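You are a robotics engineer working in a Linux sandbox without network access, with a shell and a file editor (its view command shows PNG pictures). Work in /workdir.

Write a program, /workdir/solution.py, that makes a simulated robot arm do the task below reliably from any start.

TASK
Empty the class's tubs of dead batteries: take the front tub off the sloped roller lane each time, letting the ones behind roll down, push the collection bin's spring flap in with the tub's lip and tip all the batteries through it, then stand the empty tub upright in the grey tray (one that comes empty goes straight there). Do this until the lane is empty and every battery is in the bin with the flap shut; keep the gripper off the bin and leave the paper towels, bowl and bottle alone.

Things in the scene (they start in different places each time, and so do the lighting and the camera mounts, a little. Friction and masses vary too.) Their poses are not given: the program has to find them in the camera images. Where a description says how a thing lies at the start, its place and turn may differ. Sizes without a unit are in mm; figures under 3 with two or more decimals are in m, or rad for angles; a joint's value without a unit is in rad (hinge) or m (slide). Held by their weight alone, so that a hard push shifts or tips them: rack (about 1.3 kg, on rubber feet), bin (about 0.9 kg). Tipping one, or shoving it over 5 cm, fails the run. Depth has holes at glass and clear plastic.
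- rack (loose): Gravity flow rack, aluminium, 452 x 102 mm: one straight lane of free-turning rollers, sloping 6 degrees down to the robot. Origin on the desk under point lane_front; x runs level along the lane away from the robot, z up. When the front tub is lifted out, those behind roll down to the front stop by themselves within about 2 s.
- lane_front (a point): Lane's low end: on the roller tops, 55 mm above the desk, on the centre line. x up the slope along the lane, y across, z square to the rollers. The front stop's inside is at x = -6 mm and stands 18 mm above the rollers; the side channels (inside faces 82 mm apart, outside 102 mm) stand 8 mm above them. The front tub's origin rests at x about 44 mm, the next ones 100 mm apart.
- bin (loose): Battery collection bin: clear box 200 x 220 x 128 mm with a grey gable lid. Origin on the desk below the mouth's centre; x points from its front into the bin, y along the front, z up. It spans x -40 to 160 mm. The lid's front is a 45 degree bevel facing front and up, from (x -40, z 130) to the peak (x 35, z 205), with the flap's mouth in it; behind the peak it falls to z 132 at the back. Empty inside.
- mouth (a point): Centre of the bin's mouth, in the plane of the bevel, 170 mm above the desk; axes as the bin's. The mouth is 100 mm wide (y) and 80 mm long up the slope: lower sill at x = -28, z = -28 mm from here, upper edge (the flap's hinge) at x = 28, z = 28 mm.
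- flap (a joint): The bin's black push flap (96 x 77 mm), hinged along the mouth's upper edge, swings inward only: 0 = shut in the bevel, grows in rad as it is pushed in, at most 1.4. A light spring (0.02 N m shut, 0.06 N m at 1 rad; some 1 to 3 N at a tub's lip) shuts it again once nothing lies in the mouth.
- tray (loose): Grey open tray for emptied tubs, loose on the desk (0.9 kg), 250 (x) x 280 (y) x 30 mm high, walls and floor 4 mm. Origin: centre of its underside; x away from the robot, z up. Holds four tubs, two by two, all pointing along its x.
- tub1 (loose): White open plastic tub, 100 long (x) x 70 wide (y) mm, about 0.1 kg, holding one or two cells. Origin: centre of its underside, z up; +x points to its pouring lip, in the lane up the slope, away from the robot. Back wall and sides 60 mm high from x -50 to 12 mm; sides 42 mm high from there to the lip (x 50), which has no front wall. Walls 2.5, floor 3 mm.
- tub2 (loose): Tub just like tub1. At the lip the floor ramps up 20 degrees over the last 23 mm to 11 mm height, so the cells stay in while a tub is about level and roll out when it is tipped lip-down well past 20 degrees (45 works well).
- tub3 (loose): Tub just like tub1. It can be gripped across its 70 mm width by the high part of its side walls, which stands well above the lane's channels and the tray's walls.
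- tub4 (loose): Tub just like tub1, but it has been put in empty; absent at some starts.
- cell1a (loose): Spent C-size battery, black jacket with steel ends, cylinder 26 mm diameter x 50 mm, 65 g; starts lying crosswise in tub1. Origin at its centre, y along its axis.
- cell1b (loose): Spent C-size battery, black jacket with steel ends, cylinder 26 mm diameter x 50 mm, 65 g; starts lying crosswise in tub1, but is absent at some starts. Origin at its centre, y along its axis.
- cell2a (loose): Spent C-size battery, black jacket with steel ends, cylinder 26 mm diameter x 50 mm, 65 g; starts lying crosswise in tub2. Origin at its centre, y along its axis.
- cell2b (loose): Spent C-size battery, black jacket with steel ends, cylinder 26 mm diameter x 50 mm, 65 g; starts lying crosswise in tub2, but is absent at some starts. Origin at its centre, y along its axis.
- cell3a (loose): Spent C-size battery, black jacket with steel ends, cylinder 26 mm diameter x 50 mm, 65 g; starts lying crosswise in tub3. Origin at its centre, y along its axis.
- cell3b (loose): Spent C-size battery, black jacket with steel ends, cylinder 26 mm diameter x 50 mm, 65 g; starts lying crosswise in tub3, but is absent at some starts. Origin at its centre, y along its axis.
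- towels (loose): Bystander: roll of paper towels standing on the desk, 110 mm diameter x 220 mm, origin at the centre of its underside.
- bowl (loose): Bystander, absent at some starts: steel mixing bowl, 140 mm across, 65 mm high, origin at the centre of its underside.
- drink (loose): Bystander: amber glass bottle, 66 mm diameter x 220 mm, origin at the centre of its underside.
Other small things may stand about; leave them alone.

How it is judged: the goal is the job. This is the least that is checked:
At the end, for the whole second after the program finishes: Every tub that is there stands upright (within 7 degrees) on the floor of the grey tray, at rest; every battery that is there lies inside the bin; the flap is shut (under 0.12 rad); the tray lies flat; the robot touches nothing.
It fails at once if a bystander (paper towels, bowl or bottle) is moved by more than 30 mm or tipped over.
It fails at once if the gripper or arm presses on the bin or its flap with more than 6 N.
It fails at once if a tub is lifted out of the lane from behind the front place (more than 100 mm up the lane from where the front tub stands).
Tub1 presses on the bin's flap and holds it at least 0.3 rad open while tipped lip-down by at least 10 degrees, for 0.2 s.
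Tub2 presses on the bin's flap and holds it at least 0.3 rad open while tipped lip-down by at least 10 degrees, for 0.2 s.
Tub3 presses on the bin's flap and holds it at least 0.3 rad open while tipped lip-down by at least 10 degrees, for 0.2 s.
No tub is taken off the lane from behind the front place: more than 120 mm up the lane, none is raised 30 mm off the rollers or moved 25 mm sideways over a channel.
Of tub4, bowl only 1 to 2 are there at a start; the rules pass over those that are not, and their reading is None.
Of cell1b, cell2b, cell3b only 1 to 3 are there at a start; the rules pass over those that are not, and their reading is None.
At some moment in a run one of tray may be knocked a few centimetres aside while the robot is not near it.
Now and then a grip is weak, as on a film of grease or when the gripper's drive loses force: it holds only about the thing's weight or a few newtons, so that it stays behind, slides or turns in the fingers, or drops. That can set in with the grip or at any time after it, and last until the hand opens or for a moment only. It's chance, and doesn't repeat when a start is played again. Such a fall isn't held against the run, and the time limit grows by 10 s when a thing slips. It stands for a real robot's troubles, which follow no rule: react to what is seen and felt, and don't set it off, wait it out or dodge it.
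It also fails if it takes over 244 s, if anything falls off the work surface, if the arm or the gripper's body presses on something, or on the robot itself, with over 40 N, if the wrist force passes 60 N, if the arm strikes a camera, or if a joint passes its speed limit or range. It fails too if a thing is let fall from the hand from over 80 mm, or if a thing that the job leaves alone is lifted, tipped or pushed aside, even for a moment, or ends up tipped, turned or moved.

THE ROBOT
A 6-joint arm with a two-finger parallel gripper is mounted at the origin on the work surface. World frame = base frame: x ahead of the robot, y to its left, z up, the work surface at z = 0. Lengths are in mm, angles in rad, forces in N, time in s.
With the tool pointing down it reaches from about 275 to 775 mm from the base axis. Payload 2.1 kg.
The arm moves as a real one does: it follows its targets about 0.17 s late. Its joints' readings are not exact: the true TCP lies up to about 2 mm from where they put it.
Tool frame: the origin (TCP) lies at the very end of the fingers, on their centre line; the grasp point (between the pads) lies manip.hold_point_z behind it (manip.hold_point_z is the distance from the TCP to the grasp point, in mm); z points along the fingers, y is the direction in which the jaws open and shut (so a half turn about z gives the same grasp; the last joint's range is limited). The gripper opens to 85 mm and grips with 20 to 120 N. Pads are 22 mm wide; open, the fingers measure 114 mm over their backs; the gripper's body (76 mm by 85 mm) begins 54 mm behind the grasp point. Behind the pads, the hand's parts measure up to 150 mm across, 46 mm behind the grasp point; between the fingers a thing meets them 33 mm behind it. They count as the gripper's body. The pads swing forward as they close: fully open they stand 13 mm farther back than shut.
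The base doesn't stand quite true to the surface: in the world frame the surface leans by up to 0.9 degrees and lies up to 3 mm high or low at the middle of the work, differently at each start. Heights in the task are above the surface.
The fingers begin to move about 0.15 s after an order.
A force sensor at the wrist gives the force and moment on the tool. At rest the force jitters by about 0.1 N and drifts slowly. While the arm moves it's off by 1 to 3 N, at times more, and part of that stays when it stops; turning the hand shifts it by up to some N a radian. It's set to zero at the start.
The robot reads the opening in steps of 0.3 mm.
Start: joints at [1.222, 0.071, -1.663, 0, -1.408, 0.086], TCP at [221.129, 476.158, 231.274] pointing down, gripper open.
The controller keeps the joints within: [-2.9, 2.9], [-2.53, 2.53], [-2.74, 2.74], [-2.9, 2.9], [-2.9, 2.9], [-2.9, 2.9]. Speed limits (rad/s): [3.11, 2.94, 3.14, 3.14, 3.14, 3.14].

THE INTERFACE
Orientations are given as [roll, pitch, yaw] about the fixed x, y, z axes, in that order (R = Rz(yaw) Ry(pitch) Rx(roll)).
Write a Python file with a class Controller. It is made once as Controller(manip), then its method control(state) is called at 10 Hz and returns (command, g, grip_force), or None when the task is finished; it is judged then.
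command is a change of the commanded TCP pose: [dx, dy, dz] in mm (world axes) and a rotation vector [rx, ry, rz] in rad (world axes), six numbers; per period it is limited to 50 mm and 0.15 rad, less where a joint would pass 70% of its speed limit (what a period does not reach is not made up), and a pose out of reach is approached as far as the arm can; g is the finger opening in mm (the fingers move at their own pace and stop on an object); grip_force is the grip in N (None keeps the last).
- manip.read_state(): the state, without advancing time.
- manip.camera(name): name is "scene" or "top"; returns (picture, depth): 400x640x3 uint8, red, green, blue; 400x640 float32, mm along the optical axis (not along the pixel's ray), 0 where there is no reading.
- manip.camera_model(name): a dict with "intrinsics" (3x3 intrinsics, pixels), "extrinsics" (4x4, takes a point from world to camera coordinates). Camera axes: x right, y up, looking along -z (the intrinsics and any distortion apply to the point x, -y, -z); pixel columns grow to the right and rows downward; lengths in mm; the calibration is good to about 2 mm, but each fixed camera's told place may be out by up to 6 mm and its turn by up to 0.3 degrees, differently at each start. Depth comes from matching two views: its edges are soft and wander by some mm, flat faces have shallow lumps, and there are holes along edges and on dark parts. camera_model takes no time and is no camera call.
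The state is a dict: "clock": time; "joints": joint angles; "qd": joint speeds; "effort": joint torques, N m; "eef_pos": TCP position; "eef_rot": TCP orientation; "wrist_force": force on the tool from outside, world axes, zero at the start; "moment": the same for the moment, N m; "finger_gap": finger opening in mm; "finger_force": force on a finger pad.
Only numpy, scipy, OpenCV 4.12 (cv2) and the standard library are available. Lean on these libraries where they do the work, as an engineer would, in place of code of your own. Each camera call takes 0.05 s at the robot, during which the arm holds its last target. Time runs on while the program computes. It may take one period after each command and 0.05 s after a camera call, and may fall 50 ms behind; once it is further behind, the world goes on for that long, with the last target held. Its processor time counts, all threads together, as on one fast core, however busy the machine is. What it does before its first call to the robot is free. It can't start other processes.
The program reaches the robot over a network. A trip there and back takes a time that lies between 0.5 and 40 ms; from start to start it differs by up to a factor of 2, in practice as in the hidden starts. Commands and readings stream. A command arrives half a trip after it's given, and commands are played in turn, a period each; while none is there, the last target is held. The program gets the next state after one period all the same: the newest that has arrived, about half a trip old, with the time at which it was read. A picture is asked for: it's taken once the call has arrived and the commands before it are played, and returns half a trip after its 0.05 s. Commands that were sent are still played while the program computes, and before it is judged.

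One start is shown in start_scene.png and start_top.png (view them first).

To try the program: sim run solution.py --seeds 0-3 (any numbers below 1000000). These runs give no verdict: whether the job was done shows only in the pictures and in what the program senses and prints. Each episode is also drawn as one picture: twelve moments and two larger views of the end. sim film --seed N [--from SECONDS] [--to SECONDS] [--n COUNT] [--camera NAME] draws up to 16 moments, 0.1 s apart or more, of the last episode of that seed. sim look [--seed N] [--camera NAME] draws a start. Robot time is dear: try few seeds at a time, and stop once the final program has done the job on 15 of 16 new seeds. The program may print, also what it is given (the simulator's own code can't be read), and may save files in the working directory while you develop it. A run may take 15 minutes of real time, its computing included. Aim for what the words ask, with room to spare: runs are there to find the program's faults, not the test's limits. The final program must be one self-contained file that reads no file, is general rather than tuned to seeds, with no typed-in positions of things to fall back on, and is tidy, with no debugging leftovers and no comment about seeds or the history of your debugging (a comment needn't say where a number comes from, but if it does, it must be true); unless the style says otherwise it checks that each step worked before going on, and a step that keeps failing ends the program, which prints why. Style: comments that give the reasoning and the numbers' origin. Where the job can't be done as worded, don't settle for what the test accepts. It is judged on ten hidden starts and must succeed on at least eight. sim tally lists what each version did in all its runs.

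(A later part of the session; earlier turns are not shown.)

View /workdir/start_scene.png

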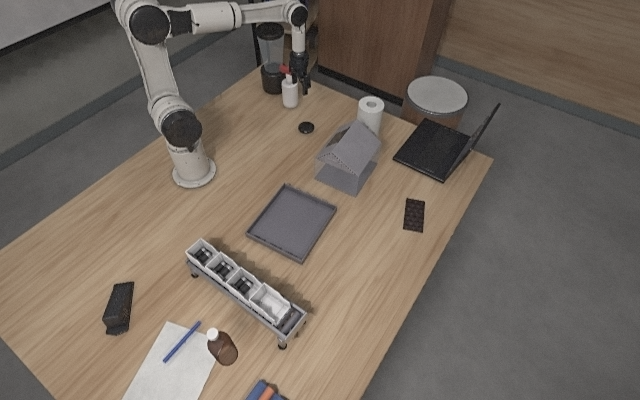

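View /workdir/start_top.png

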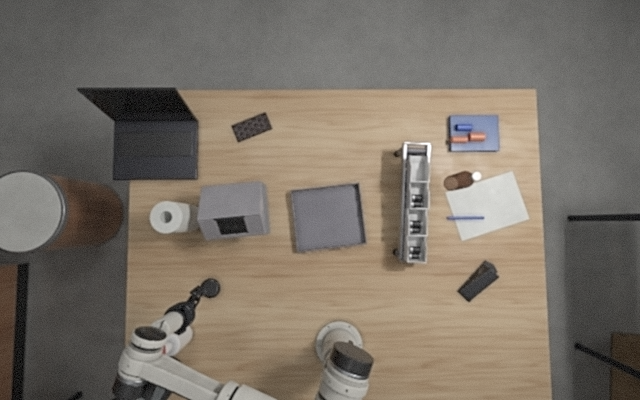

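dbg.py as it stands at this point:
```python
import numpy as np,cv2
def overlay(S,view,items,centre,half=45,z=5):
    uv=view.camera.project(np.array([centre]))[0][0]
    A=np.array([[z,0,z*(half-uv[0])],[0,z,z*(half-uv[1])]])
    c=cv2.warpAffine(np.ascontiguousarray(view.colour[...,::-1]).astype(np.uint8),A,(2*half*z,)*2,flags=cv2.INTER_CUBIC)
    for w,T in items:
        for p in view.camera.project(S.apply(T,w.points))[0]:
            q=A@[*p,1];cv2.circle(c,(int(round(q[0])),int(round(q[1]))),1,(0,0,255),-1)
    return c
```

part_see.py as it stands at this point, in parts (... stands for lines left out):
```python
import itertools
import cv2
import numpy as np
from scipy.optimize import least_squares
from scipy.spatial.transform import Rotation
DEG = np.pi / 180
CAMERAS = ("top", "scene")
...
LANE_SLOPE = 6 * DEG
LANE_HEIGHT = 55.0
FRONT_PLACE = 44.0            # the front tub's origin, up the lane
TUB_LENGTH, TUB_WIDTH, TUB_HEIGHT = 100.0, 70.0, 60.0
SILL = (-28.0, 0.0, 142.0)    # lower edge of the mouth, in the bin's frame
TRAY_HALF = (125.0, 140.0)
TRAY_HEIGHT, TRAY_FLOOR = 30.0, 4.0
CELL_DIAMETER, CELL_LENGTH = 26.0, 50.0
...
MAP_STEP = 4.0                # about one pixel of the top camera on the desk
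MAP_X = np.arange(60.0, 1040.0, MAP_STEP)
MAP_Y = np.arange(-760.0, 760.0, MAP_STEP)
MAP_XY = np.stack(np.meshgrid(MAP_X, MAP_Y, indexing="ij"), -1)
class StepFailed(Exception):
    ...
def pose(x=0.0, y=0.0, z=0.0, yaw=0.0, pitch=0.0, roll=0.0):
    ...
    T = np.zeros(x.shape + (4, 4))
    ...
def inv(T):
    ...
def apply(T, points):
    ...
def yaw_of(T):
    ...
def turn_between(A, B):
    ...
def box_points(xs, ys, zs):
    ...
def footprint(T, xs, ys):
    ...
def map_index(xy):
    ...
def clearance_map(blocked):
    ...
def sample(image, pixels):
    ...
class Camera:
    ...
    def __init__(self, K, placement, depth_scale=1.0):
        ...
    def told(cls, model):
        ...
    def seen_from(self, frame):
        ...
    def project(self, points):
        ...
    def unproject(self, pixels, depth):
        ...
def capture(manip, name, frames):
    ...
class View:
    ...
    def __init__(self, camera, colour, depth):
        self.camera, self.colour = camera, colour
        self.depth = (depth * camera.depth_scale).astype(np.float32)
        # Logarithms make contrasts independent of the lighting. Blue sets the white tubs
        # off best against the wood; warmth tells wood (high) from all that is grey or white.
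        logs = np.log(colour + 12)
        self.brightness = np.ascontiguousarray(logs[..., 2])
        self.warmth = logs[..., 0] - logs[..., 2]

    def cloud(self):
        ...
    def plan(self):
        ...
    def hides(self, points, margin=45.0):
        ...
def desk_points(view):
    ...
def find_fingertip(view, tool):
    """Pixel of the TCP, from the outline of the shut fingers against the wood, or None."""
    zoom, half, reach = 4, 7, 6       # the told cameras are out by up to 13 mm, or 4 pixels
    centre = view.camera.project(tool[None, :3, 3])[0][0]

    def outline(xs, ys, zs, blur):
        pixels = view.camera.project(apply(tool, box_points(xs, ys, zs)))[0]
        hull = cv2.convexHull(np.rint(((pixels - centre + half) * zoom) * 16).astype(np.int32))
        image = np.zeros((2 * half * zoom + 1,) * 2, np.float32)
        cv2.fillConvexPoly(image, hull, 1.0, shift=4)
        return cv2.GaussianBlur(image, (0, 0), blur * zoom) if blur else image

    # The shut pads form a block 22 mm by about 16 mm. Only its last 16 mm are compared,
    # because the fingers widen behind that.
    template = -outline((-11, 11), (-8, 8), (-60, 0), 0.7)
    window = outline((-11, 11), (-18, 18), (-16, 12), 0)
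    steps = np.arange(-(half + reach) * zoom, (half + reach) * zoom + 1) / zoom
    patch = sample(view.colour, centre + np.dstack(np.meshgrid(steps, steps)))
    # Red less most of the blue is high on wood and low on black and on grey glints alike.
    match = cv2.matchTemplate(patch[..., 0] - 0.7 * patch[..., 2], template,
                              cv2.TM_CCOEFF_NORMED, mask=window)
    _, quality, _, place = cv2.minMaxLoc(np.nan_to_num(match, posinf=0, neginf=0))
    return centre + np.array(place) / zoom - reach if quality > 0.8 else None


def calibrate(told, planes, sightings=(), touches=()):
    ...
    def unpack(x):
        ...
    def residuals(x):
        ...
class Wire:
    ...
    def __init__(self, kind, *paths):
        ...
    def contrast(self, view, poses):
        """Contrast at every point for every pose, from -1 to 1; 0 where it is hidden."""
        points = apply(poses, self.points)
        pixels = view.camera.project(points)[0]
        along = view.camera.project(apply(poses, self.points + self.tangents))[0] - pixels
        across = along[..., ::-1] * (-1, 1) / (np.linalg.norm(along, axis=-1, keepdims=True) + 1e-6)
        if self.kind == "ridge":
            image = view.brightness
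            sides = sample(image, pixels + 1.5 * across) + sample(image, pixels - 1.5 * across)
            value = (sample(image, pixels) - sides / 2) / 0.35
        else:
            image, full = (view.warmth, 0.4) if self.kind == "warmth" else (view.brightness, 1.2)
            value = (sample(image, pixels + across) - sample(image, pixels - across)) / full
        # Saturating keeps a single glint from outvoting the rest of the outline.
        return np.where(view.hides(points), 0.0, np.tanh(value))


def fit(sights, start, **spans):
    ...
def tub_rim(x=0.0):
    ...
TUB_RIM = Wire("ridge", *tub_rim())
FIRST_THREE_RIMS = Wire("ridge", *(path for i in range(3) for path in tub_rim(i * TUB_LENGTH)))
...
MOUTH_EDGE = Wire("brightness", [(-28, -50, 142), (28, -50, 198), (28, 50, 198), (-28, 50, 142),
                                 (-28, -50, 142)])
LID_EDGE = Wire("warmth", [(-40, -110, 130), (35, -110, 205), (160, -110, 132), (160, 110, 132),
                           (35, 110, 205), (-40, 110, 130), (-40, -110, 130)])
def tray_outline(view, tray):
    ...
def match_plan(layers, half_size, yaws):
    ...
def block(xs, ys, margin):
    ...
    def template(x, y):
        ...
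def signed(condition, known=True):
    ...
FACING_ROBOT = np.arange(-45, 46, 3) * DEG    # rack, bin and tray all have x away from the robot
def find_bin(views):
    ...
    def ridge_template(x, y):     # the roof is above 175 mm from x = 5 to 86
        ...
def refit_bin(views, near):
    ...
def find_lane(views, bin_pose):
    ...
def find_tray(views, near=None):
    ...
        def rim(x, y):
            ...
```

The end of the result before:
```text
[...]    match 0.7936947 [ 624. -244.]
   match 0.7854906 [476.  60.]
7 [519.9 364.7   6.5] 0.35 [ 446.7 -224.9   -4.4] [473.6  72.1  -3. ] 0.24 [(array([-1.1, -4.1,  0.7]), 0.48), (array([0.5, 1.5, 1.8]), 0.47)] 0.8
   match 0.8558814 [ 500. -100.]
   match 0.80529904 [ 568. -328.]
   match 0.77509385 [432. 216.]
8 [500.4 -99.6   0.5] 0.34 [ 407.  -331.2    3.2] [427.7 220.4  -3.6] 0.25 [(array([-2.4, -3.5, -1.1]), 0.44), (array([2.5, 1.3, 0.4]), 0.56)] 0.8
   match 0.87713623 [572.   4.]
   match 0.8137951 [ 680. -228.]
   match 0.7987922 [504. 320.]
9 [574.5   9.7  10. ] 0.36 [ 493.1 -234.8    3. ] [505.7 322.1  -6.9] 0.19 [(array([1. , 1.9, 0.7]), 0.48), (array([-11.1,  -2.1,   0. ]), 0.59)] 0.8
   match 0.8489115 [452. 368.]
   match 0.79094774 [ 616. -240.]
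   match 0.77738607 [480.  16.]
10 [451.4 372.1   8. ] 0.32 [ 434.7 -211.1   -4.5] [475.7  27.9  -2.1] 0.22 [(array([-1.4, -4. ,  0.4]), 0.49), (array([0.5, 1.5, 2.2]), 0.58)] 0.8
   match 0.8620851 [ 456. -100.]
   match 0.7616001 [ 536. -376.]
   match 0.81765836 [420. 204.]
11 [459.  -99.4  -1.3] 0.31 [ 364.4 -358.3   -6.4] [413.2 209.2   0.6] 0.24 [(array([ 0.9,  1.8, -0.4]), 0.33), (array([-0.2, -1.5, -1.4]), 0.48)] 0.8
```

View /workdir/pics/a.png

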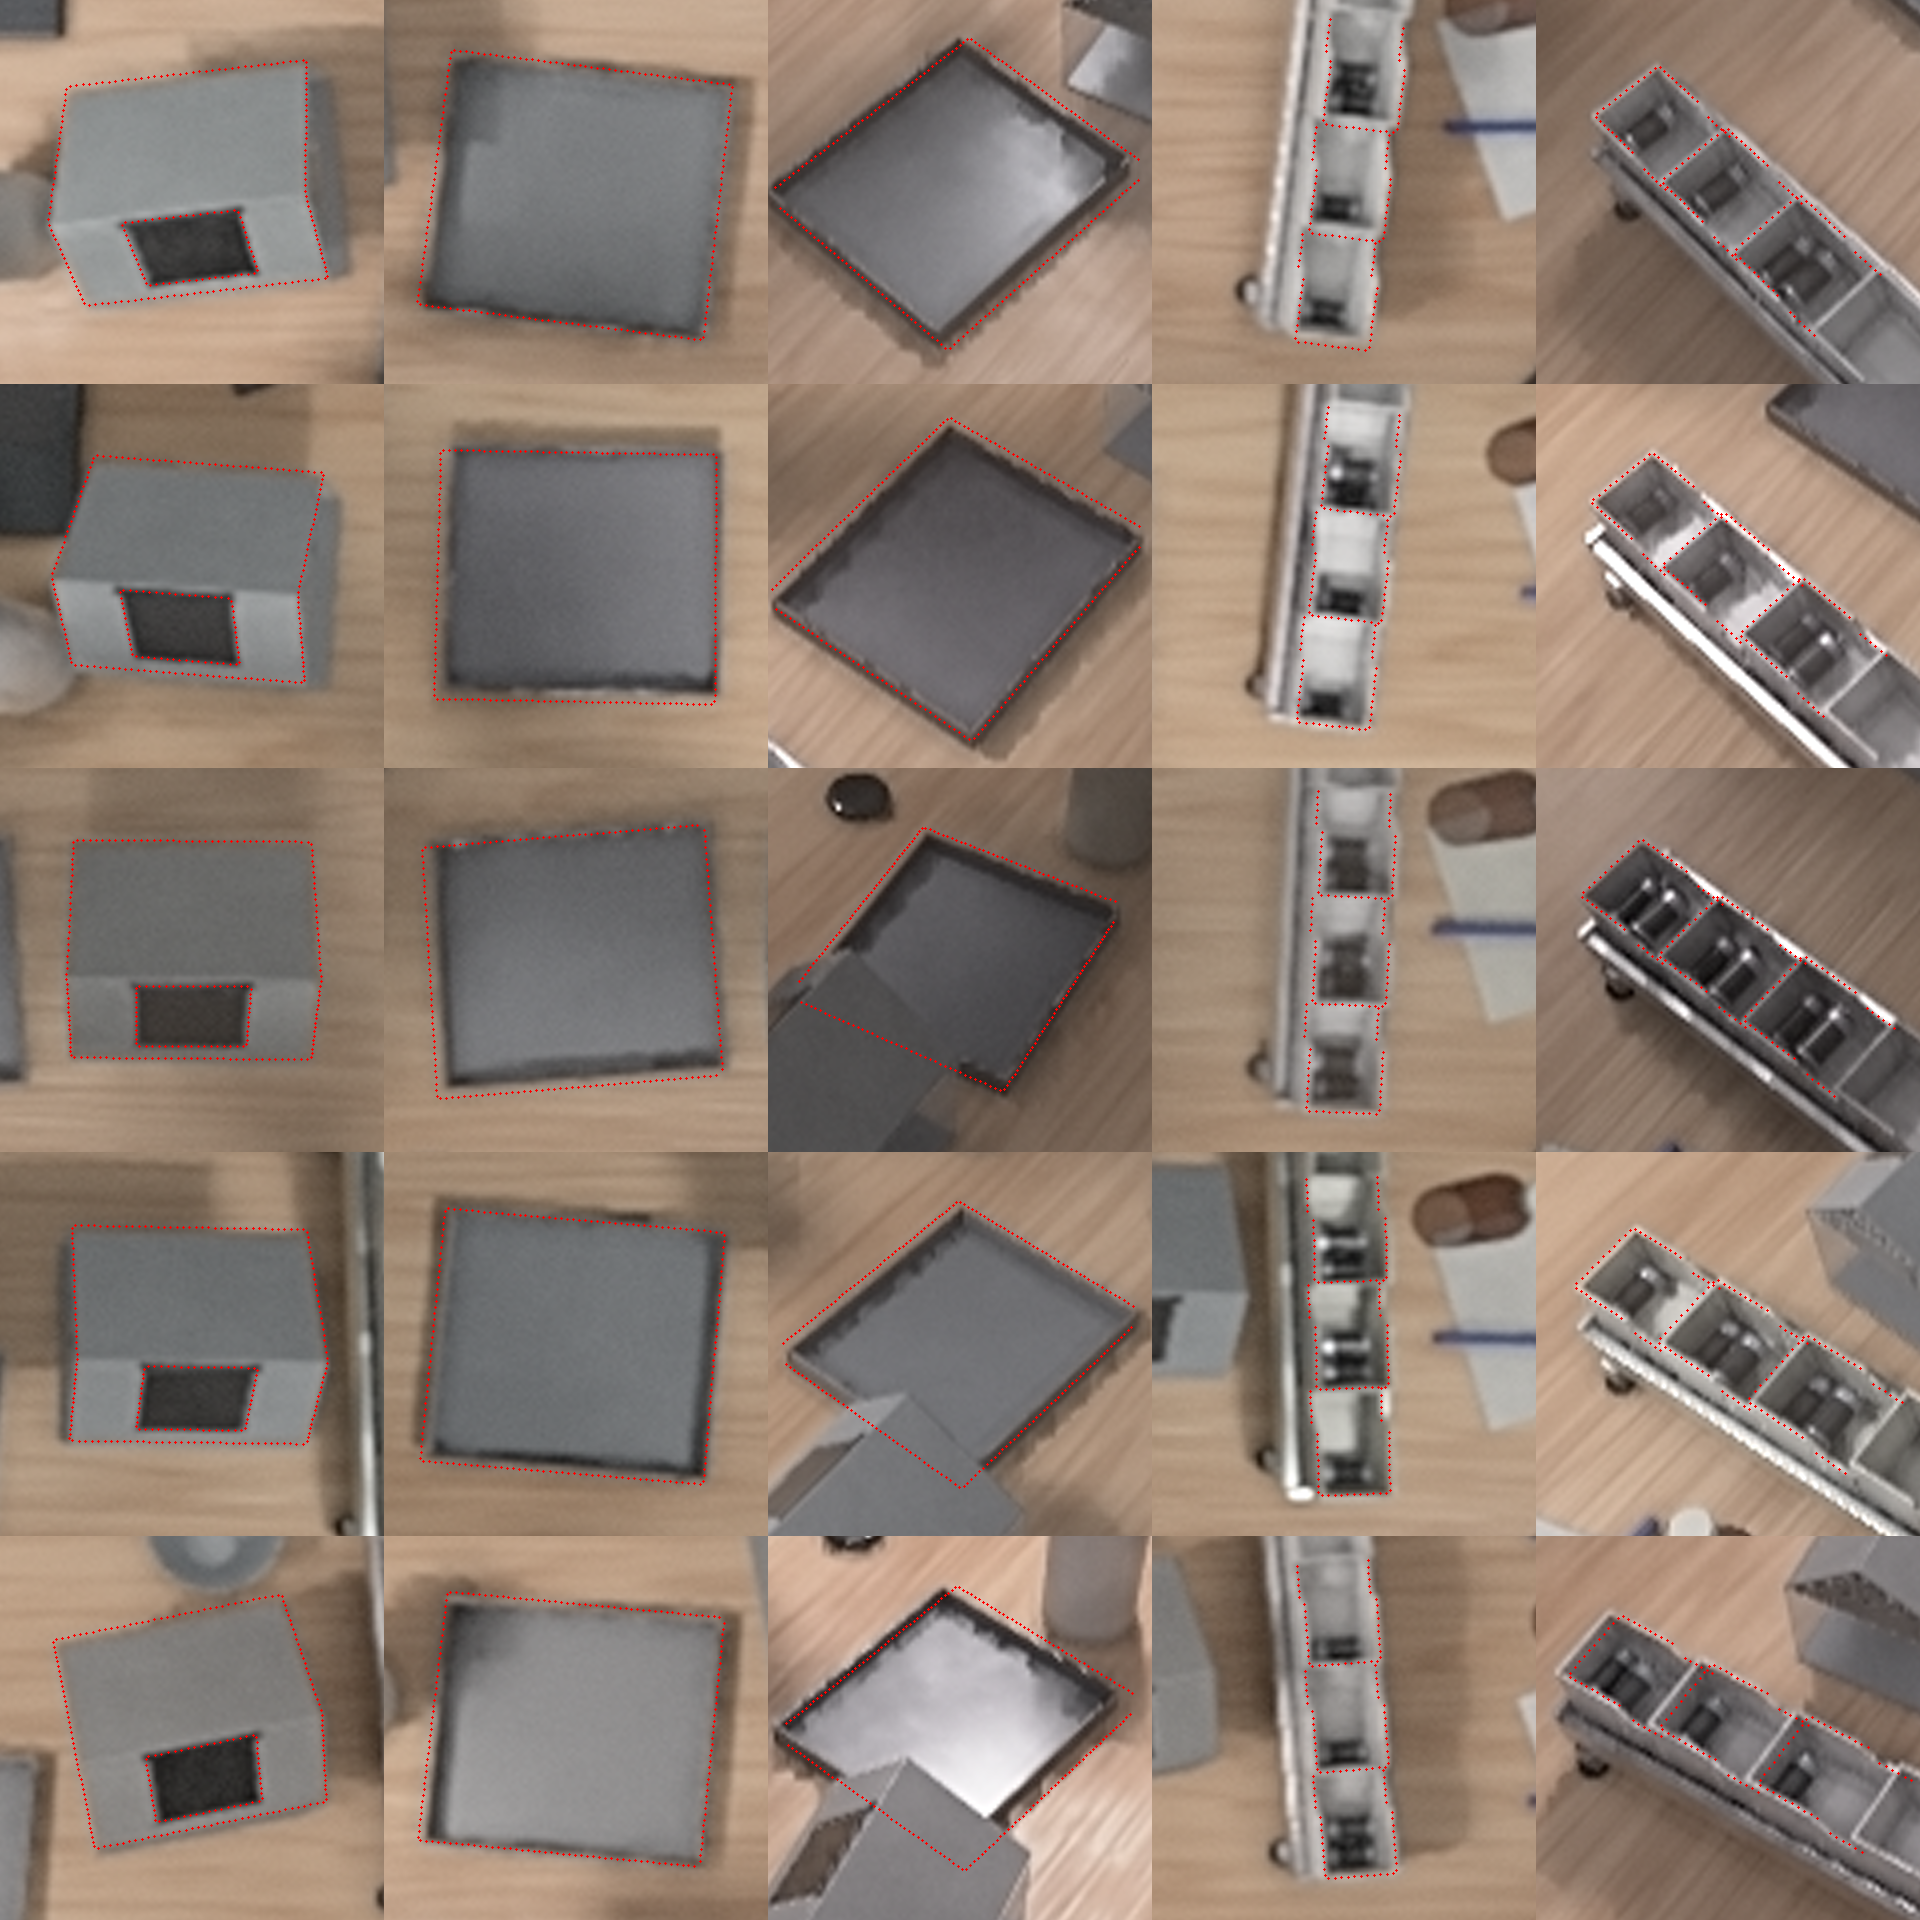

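```bash
cd /workdir; python3 - <<'E'
s=open('part_see.py').read()
a=s.index("        # Logarithms make");b=s.index("    def cloud")
s=s[:a]+'''        # Blue sets the white tubs off best against the wood, and its logarithm makes their
        # contrast independent of the lighting.
        self.brightness = np.log(colour[..., 2] + 12)
        # Red less most of the blue is high on wood, and low on black and on grey alike.
        self.warmth = colour[..., 0] - np.float32(0.7) * colour[..., 2]

'''+s[b:]
s=s.replace("""    patch = sample(view.colour, centre + np.dstack(np.meshgrid(steps, steps)))
    # Red less most of the blue is high on wood and low on black and on grey glints alike.
    match = cv2.matchTemplate(patch[..., 0] - 0.7 * patch[..., 2], template,
                              cv2.TM_CCOEFF_NORMED, mask=window)""","""    patch = sample(view.warmth, centre + np.dstack(np.meshgrid(steps, steps)))
    match = cv2.matchTemplate(patch, template, cv2.TM_CCOEFF_NORMED, mask=window)""")
s=s.replace("(view.warmth, 0.4)","(view.warmth, 70.0)")
open('part_see.py','w').write(s)
E
cat > part_arm.py <<'E'


# ----------------------------------------------------------------------- arm

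PERIOD = 0.1
FULLY_OPEN = 85.0
GRIP_FORCE = 40.0
DOWN = pose(roll=np.pi)       # tool pointing down, jaws along y


class Arm:
    """Motions as generators of commands. Poses are in the desk's frame."""

    def __init__(self, state):
        self.state = state
        self.desk = np.eye(4)
        self.opening = FULLY_OPEN
        self.commanded = self.measured_in_world()

    def measured_in_world(self):
        return pose(*self.state["eef_pos"], *self.state["eef_rot"][::-1])

    @property
    def tool(self):
        return inv(self.desk) @ self.measured_in_world()

    @property
    def target(self):
        return inv(self.desk) @ self.commanded

    @property
    def gap(self):
        return self.state["finger_gap"]

    @property
    def force(self):
        return np.array(self.state["wrist_force"])

    def step(self, tool):
        new = self.desk @ tool
        change = np.r_[new[:3, 3] - self.commanded[:3, 3], turn_between(self.commanded, new)]
        self.commanded = new
        yield change

    def wait(self, seconds):
        for _ in range(round(seconds / PERIOD)):
            yield np.zeros(6)

    def settle(self):
        """Wait until the arm has caught up with its target."""
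        for _ in range(8):
            yield np.zeros(6)
            if (np.linalg.norm(self.tool[:3, 3] - self.target[:3, 3]) < 1.0
                    and np.abs(self.state["qd"]).max() < 0.015):
                return
        # It never got there (a step was clipped), so count on from where it really is.
        self.commanded = self.measured_in_world()

    def move(self, *waypoints, speed=350.0, turn=1.0, limit=12.0, watch=None):
        """Move through the waypoints; False if a force or `watch` stopped it on the way.

        The default force limit stands well clear of the sensor's 3 N error in motion.
        """
        knots = np.array([self.target, *waypoints])
        first = Rotation.from_matrix(knots[0, :3, :3])
        values = np.array([np.r_[T[:3, 3], turn_between(knots[0], T)] for T in knots])
        legs = np.diff(values, axis=0)
        times = np.r_[0, np.cumsum(np.maximum(np.linalg.norm(legs[:, :3], axis=1) / speed,
                                              np.linalg.norm(legs[:, 3:], axis=1) / turn) + 1e-6)]
        # Averaging the constant-speed path over time ramps the speed and rounds the corners,
        # so that the cells are not thrown about.
        kernel = np.array([1, 2, 3, 2, 1]) / 9 if speed > 120 else np.array([1, 2, 1]) / 4
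        pad = (len(kernel) - 1) * PERIOD
        clock = np.arange(PERIOD - pad, times[-1] + pad + PERIOD, PERIOD)
        path = np.transpose([np.convolve(np.interp(clock, times, v), kernel, "valid") for v in values.T])
        rest = self.force
        trail = [self.tool] * 2
        for value in path:
            tool = pose(*value[:3])
            tool[:3, :3] = (Rotation.from_rotvec(value[3:]) * first).as_matrix()
            yield from self.step(tool)
            if np.linalg.norm(self.force - rest) > limit:
                yield from self.step(trail[-2])      # the arm lags, so recoil to where it was free
                yield from self.settle()
                return False
            if watch and not watch():
                yield from self.settle()
                return False
            trail.append(self.tool)
        yield from self.settle()
        return True

    def feel_down(self, distance):
        """Creep down until something is felt; the tool's pose there, or None.

        Contact stiffens by some 15 N per mm of command and the arm reacts 0.3 s late, so
        4 mm/s keeps the peak near 20 N.
        """
        rest = self.force[2]
        for _ in range(round(distance / 0.4)):
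            yield from self.step(pose(z=-0.4) @ self.target)
            if self.force[2] - rest > 2.0:
                contact = self.tool
                yield from self.step(pose(z=0.3) @ contact)
                return contact
        return None

    def fingers(self, opening):
        """Open or close, and wait until the fingers have stopped."""
        self.opening = opening
        yield from self.wait(0.3)
        for _ in range(15):
            before = self.gap
            yield np.zeros(6)
            if abs(self.gap - before) < 0.2:
                return
E
cat > part_job.py <<'E'


# ------------------------------------------------------------------- the job

GRIP = pose(x=-22.0, z=46.0, pitch=-8 * DEG) @ pose(z=-26.0) @ DOWN
CARRY_PITCH = -5 * DEG
POUR_PITCH = 45 * DEG
TRAVEL_HEIGHT = 270.0
SLOTS = ((57, 58), (57, -58), (-57, 58), (-57, -58))


def at_sill(bin_pose, pitch, depth):
    return bin_pose @ pose(*SILL, pitch=pitch) @ pose(x=depth - TUB_LENGTH / 2, z=12.0)


def around_base(radius, bearing, z):
    return pose(yaw=bearing) @ pose(x=radius, z=z)


def lifted(T, z):
    return pose(z=z - T[2, 3]) @ T


class Controller:
    def __init__(self, manip):
        self.manip = manip
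        self.told = {name: Camera.told(manip.camera_model(name)) for name in CAMERAS}
        self.cameras = self.told
        self.arm = None
        self.script = self.run()

    def control(self, state):
        self.arm = self.arm or Arm(state)
        self.arm.state = state
        command = next(self.script, None)
        return None if command is None else (command, self.arm.opening, GRIP_FORCE)

    def say(self, text):
        print(f"{self.arm.state['clock']:6.1f} s  {text}")

    def shoot(self, frames):
        return {name: capture(self.manip, name, frames) for name in CAMERAS}

    def develop(self, shots):
        return {name: View(self.cameras[name], *shots[name]) for name in CAMERAS}

    def look(self, frames=2):
        return self.develop(self.shoot(frames))

    def adopt(self, *evidence):
        self.arm.desk, cameras = calibrate(self.told, *evidence)
        self.cameras = {name: camera.seen_from(self.arm.desk) for name, camera in cameras.items()}

    def calibrate_cameras(self):
        arm = self.arm
        shots = self.shoot(4)
        planes = {name: desk_points(view) for name, view in self.develop(shots).items()}
        self.adopt(planes)
        views = self.develop(shots)
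        height, colour = views["top"].plan()
        warmth = np.log(colour[..., 0] + 12) - np.log(colour[..., 2] + 12)
        bare = (np.abs(height) < 7) & (warmth > 0.6 * np.median(warmth[np.abs(height) < 3]))
        room = clearance_map(~bare)
        arm.opening = 0.0
        yield from arm.move(lifted(arm.target, TRAVEL_HEIGHT))
        sightings = []
        for side in (1, -1):
            def backdrop(station):
                tip = station[:3, 3]
                behind = [c.position + (tip - c.position) * c.position[2] / (c.position[2] - tip[2])
                          for c in self.cameras.values()]
                return min(60, room[map_index(behind)].min())
            station = max((around_base(r, side * b * DEG, 250) for b in (30, 25, 35, 20, 40, 45, 15)
                           for r in (370, 400, 340, 430, 460)), key=backdrop)
            yield from arm.move(station @ pose(yaw=-90 * DEG, pitch=-side * 55 * DEG) @ DOWN)
            for name, view in self.look().items():
                pixel = find_fingertip(view, arm.tool)
                if pixel is not None:
                    sightings.append((name, arm.state["eef_pos"], pixel))
        spot = max((around_base(r, b * DEG, 0) for b in range(-25, 26, 5) for r in (340, 320, 300)),
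                   key=lambda T: min(80, room[map_index(T[:3, 3])]))
        yield from arm.move(lifted(spot, 220) @ DOWN, lifted(spot, 40) @ DOWN)
        yield from arm.move(lifted(spot, 10) @ DOWN, speed=60)
        contact = yield from arm.feel_down(20)
        self.adopt(planes, sightings, [(arm.desk @ contact)[:3, 3]])
        self.say(f"{len(sightings)} sightings, touch {contact[:3,3]}")
        yield from arm.move(lifted(arm.target, 200))
        arm.opening = FULLY_OPEN
        return self.develop(shots)

    def in_hand(self, tag):
        views = self.look(1)
        tub = self.arm.tool @ inv(GRIP)
        pivot = pose(x=-22, z=46)
        T, score = fit([(v, TUB_RIM) for v in views.values()], tub, x=(9, 3), z=(12, 3), pitch=(.3, .06))
        d = inv(tub) @ T
        self.say(f"{tag} hand {d[:3,3].round(1)} {np.degrees(-np.arcsin(d[2,0])):.1f} {score:.2f} gap {self.arm.gap:.1f} F {self.arm.force.round(1)}")

    def run(self):
        arm = self.arm
        views = yield from self.calibrate_cameras()
        bin_pose = find_bin(views)
        lane = find_lane(views, bin_pose)
        tray, _ = find_tray(views)
        park = around_base(340, -55 * DEG, 220) @ pose(yaw=55 * DEG) @ DOWN
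        for slot in SLOTS:
            yield from arm.move(park)
            views = self.look(3)
            for v in views.values():
                T, s = fit([(v, TUB_RIM)], lane, x=(9, 3), y=(9, 3), yaw=(.09, .03))
                self.say(f"{(inv(lane)@T)[:2,3].round(1)} {np.degrees(yaw_of(inv(lane)@T)):.1f} {s:.2f}")
            tub, score = fit([(v, TUB_RIM) for v in views.values()], lane, x=(9, 3), y=(9, 3), yaw=(.09, .03))
            if score < 0.25:
                break
            yield from arm.move(tub @ pose(z=110) @ GRIP, tub @ pose(z=45) @ GRIP)
            yield from arm.move(tub @ GRIP, speed=70)
            self.say(f"open F {arm.force.round(1)}")
            yield from arm.fingers(0)
            self.say(f"shut F {arm.force.round(1)} {arm.gap}")
            yield from arm.move(tub @ pose(x=2, z=35) @ GRIP, speed=100)
            self.in_hand("test")
            front = at_sill(bin_pose, CARRY_PITCH, -25)
            up = tub @ pose(z=85)
            local = inv(bin_pose) @ up
            via = bin_pose @ pose(x=min(0, -125 - local[0, 3])) @ local
            yield from arm.move(up @ GRIP, via @ GRIP, front @ GRIP, speed=250)
            self.in_hand("front")
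            yield from arm.move(at_sill(bin_pose, 0, 39) @ GRIP, speed=70)
            self.say(f"in F {arm.force.round(1)}")
            arc = [at_sill(bin_pose, a, 39) @ GRIP for a in np.linspace(0, POUR_PITCH, 6)]
            yield from arm.move(*arc, turn=0.6, speed=100)
            yield from arm.wait(1.0)
            self.in_hand("pour")
            yield from arm.move(*arc[::-1], front @ GRIP, turn=0.8, speed=100)
            self.in_hand("back")
            tray, s = find_tray(self.look(), tray)
            self.say(f"tray {tray[:2,3].round(1)} {np.degrees(yaw_of(tray)):.1f} {s:.2f}")
            place = tray @ pose(*slot, TRAY_FLOOR)
            above = lifted(place, 130)
            local = inv(bin_pose) @ above
            via = bin_pose @ pose(x=min(0, -125 - local[0, 3])) @ local
            yield from arm.move(via @ GRIP, above @ GRIP, place @ pose(z=40) @ GRIP, speed=250)
            yield from arm.move(place @ pose(z=5) @ GRIP, speed=60)
            contact = yield from arm.feel_down(10)
            self.say(f"down {None if contact is None else (inv(place) @ contact @ inv(GRIP))[:3,3]}")
            yield from arm.fingers(FULLY_OPEN)
            yield from arm.move(place @ pose(z=50) @ GRIP, lifted(arm.target, TRAVEL_HEIGHT))
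        yield from arm.move(park)
        self.look(3)
E
cat > part_dev.py <<'E'


import pickle, os, time
_C=Controller
_ff=find_fingertip
def find_fingertip(view,tool):
    p=_ff(view,tool); print('tip',None if p is None else (p-view.camera.project(tool[None,:3,3])[0][0]).round(2)); return p
class Controller(_C):
    def __init__(s,m):
        super().__init__(m); s.dir='/workdir/rec/%d'%len(os.listdir('/workdir/rec')); os.makedirs(s.dir); s.k=0; s.log=[]; print(s.dir)
    def shoot(s,frames):
        sh=super().shoot(frames)
        pickle.dump(dict(t=s.arm.state['clock'],tool=s.arm.measured_in_world(),gap=s.arm.gap,sh={n:(c.astype(np.uint8),(d*10).astype(np.uint16)) for n,(c,d) in sh.items()}),open('%s/%03d.pkl'%(s.dir,s.k),'wb')); s.k+=1
        return sh
    def adopt(s,*e):
        super().adopt(*e)
        pickle.dump((s.arm.desk,{n:(c.K,c.placement,c.depth_scale) for n,c in s.cameras.items()}),open(s.dir+'/cams.pk','wb'))
    def control(s,st):
        s.log.append(st); r=super().control(st)
        if r is None or len(s.log)%20==0: pickle.dump(s.log,open(s.dir+'/log.pk','wb')) if r is None or len(s.log)%100==0 else 0
        return r
E
mkdir -p rec; cat > mk.sh <<'E'
cat part_see.py part_arm.py part_job.py > solution.py; cat solution.py part_dev.py > dev.py
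E
sh mk.sh; time sim run dev.py --seeds 0-0
```

```text
seed 0: ran (124.87 s, 1.4 s of it while the program computed)
  peaks (forces smoothed over 0.04 s; joint_speed as a share of its limit): {'wrist_N': 18.25, 'joint_speed': 0.63}
  printed:
    /workdir/rec/0
    tip [-3.  0.]
    tip [-0.25 -2.75]
    tip None
    tip [-1.75 -0.75]
      16.4 s  3 sightings, touch [ 308.17113105 -143.66443075   -3.8180816 ]
      19.5 s  [ 2.6 -4.1] 0.4 0.41
      19.5 s  [-2.6  0.8] 0.9 0.49
      22.9 s  open F [ 1.  -0.5  0. ]
      23.4 s  shut F [-1.1  1.1 12.9] 69.68
      24.1 s  test hand [11.2  0.   5.3] -9.5 0.21 gap 69.7 F [0.2 0.1 1.6]
      28.2 s  front hand [-2.3  0.  -7.9] 13.3 0.14 gap 69.7 F [ 0.4 -0.6 -1.6]
      29.9 s  in F [-0.2 -0.1 -1.5]
      32.8 s  pour hand [0.8 0.  1.1] -1.7 0.17 gap 69.7 F [-0.5 -0.5 -2. ]
      35.2 s  back hand [3.4 0.  1.9] 0.0 0.12 gap 69.3 F [ 0.6 -0.2 -0.8]
      35.2 s  tray [417.5  90.8] -6.9 0.28
      41.3 s  down [0.17004142 0.03280721 0.16087182]
      45.6 s  [ 2.6 -4.1] 1.7 0.41
      45.6 s  [-1.5  0.4] 1.5 0.51
      48.9 s  open F [ 1.1 -0.5  0.6]
      49.4 s  shut F [-1.1  0.8 12.8] 69.68
      50.2 s  test hand [ 3.   0.  12.8] 20.2 0.27 gap 69.7 F [0.4 0.3 1.9]
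      54.3 s  front hand [ 9.4  0.  -6. ] -15.0 0.12 gap 69.7 F [ 0.7 -0.5 -1.2]
      56.0 s  in F [-0.  -0.9 -1.4]
      58.9 s  pour hand [-4.5 -0.   0.8] 2.1 0.17 gap 69.7 F [-0.4 -0.1 -2.6]
      61.3 s  back hand [-12.8   0.   -5.3] 13.8 0.14 gap 69.7 F [ 1.  -0.6 -0.9]
      61.3 s  tray [430.9  47.5] -6.6 0.27
      68.0 s  down [0.23860644 0.01187288 0.17464392]
      71.9 s  [ 2.6 -6.4] 1.3 0.44
      71.9 s  [-1.5 -1.1] 0.9 0.53
      75.2 s  open F [ 0.9 -0.5 -0.1]
      75.7 s  shut F [-0.9  1.2 13.7] 70.01500000000001
      76.5 s  test hand [5.2 0.  8.2] 11.2 0.25 gap 69.7 F [-0.2  1.4  4.5]
      80.6 s  front hand [ 9.4  0.  -3. ] -16.3 0.18 gap 69.7 F [ 0.9 -0.6 -2.3]
      82.3 s  in F [ 0.1 -0.3 -1.8]
      85.3 s  pour hand [2.2 0.  3.7] 9.5 0.13 gap 69.7 F [-0.9 -0.3 -1.9]
      87.7 s  back hand [12.   0.  -6.8] 17.2 0.17 gap 69.7 F [ 0.9 -0.6 -0.7]
      87.7 s  tray [430.6  47.9] -6.6 0.28
      93.2 s  down [0.22663665 0.09554625 0.96365053]
      97.3 s  [ 2.6 -5.2] 0.9 0.37
      97.3 s  [-1.1 -0.7] 0.2 0.57
     100.7 s  open F [ 0.5 -0.7  0.4]
     101.2 s  shut F [-0.8  0.5 12.3] 69.68
     102.0 s  test hand [ 9.8 -0.   5.2] -6.0 0.26 gap 69.3 F [0.7 0.1 1.7]
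     106.1 s  front hand [  0.4   0.  -15.4] -1.7 0.13 gap 69.3 F [ 0.4 -0.3 -0.8]
     107.8 s  in F [-0.4 -1.  -0.6]
     110.7 s  pour hand [1.5 0.  5.2] -2.6 0.18 gap 69.3 F [-1.1 -0.2 -1.6]
     113.1 s  back hand [0.4 0.  2.3] 2.6 0.12 gap 69.3 F [ 1.  -0.3 -0.6]
     113.1 s  tray [430.6  47.9] -6.6 0.27
     119.2 s  down [ 0.22946066 -0.02620411 -0.12734778]
seed 0 drawn, picture: /workdir/pics/film_15_0.png
1 run

real	3m27.056s
user	0m0.025s
sys	0m0.004s
```

View /workdir/pics/film_15_0.png

```bash
cd /workdir; cat > r.py <<'E'
import solution as S,pickle,glob,numpy as np,cv2
from dbg import *
np.set_printoptions(precision=1,suppress=True,linewidth=200)
def rec(r,k):
    desk,c=pickle.load(open(f'rec/{r}/cams.pk','rb'));d=pickle.load(open(f'rec/{r}/{k:03d}.pkl','rb'))
    V={n:S.View(S.Camera(*c[n]),a.astype(np.float32),b/10) for n,(a,b) in d['sh'].items()}
    return V,S.inv(desk)@d['tool'],d
def count(r): return len(glob.glob(f'rec/{r}/*.pkl'))
def grid(ims,w,f='pics/a.png'):
    ims=list(ims)
    while len(ims)%w: ims.append(ims[0]*0)
    cv2.imwrite(f,np.vstack([np.hstack(ims[i:i+w]) for i in range(0,len(ims),w)]))
E
cat > v5.py <<'E'
from r import *
ims=[]
for k in (1,2,3,4,5,6,7,11,13,25):
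    V,tool,d=rec(0,k);tub=tool@S.inv(S.GRIP)
    if k==3: tub=rec(0,4)[1]@S.inv(S.GRIP)@S.pose(x=-2,z=-35)
    for v in V.values():
        if k<3: w=type('W',(),{'points':S.box_points((-11,11),(-8,8),(0,))});ims.append(overlay(S,v,[(w,tool)],tool[:3,3],32,6))
        else: ims.append(overlay(S,v,[(S.TUB_RIM,tub)],S.apply(tub,[0,0,40]),32,6))
grid(ims,4)
E
python3 v5.py
```

View /workdir/pics/a.png

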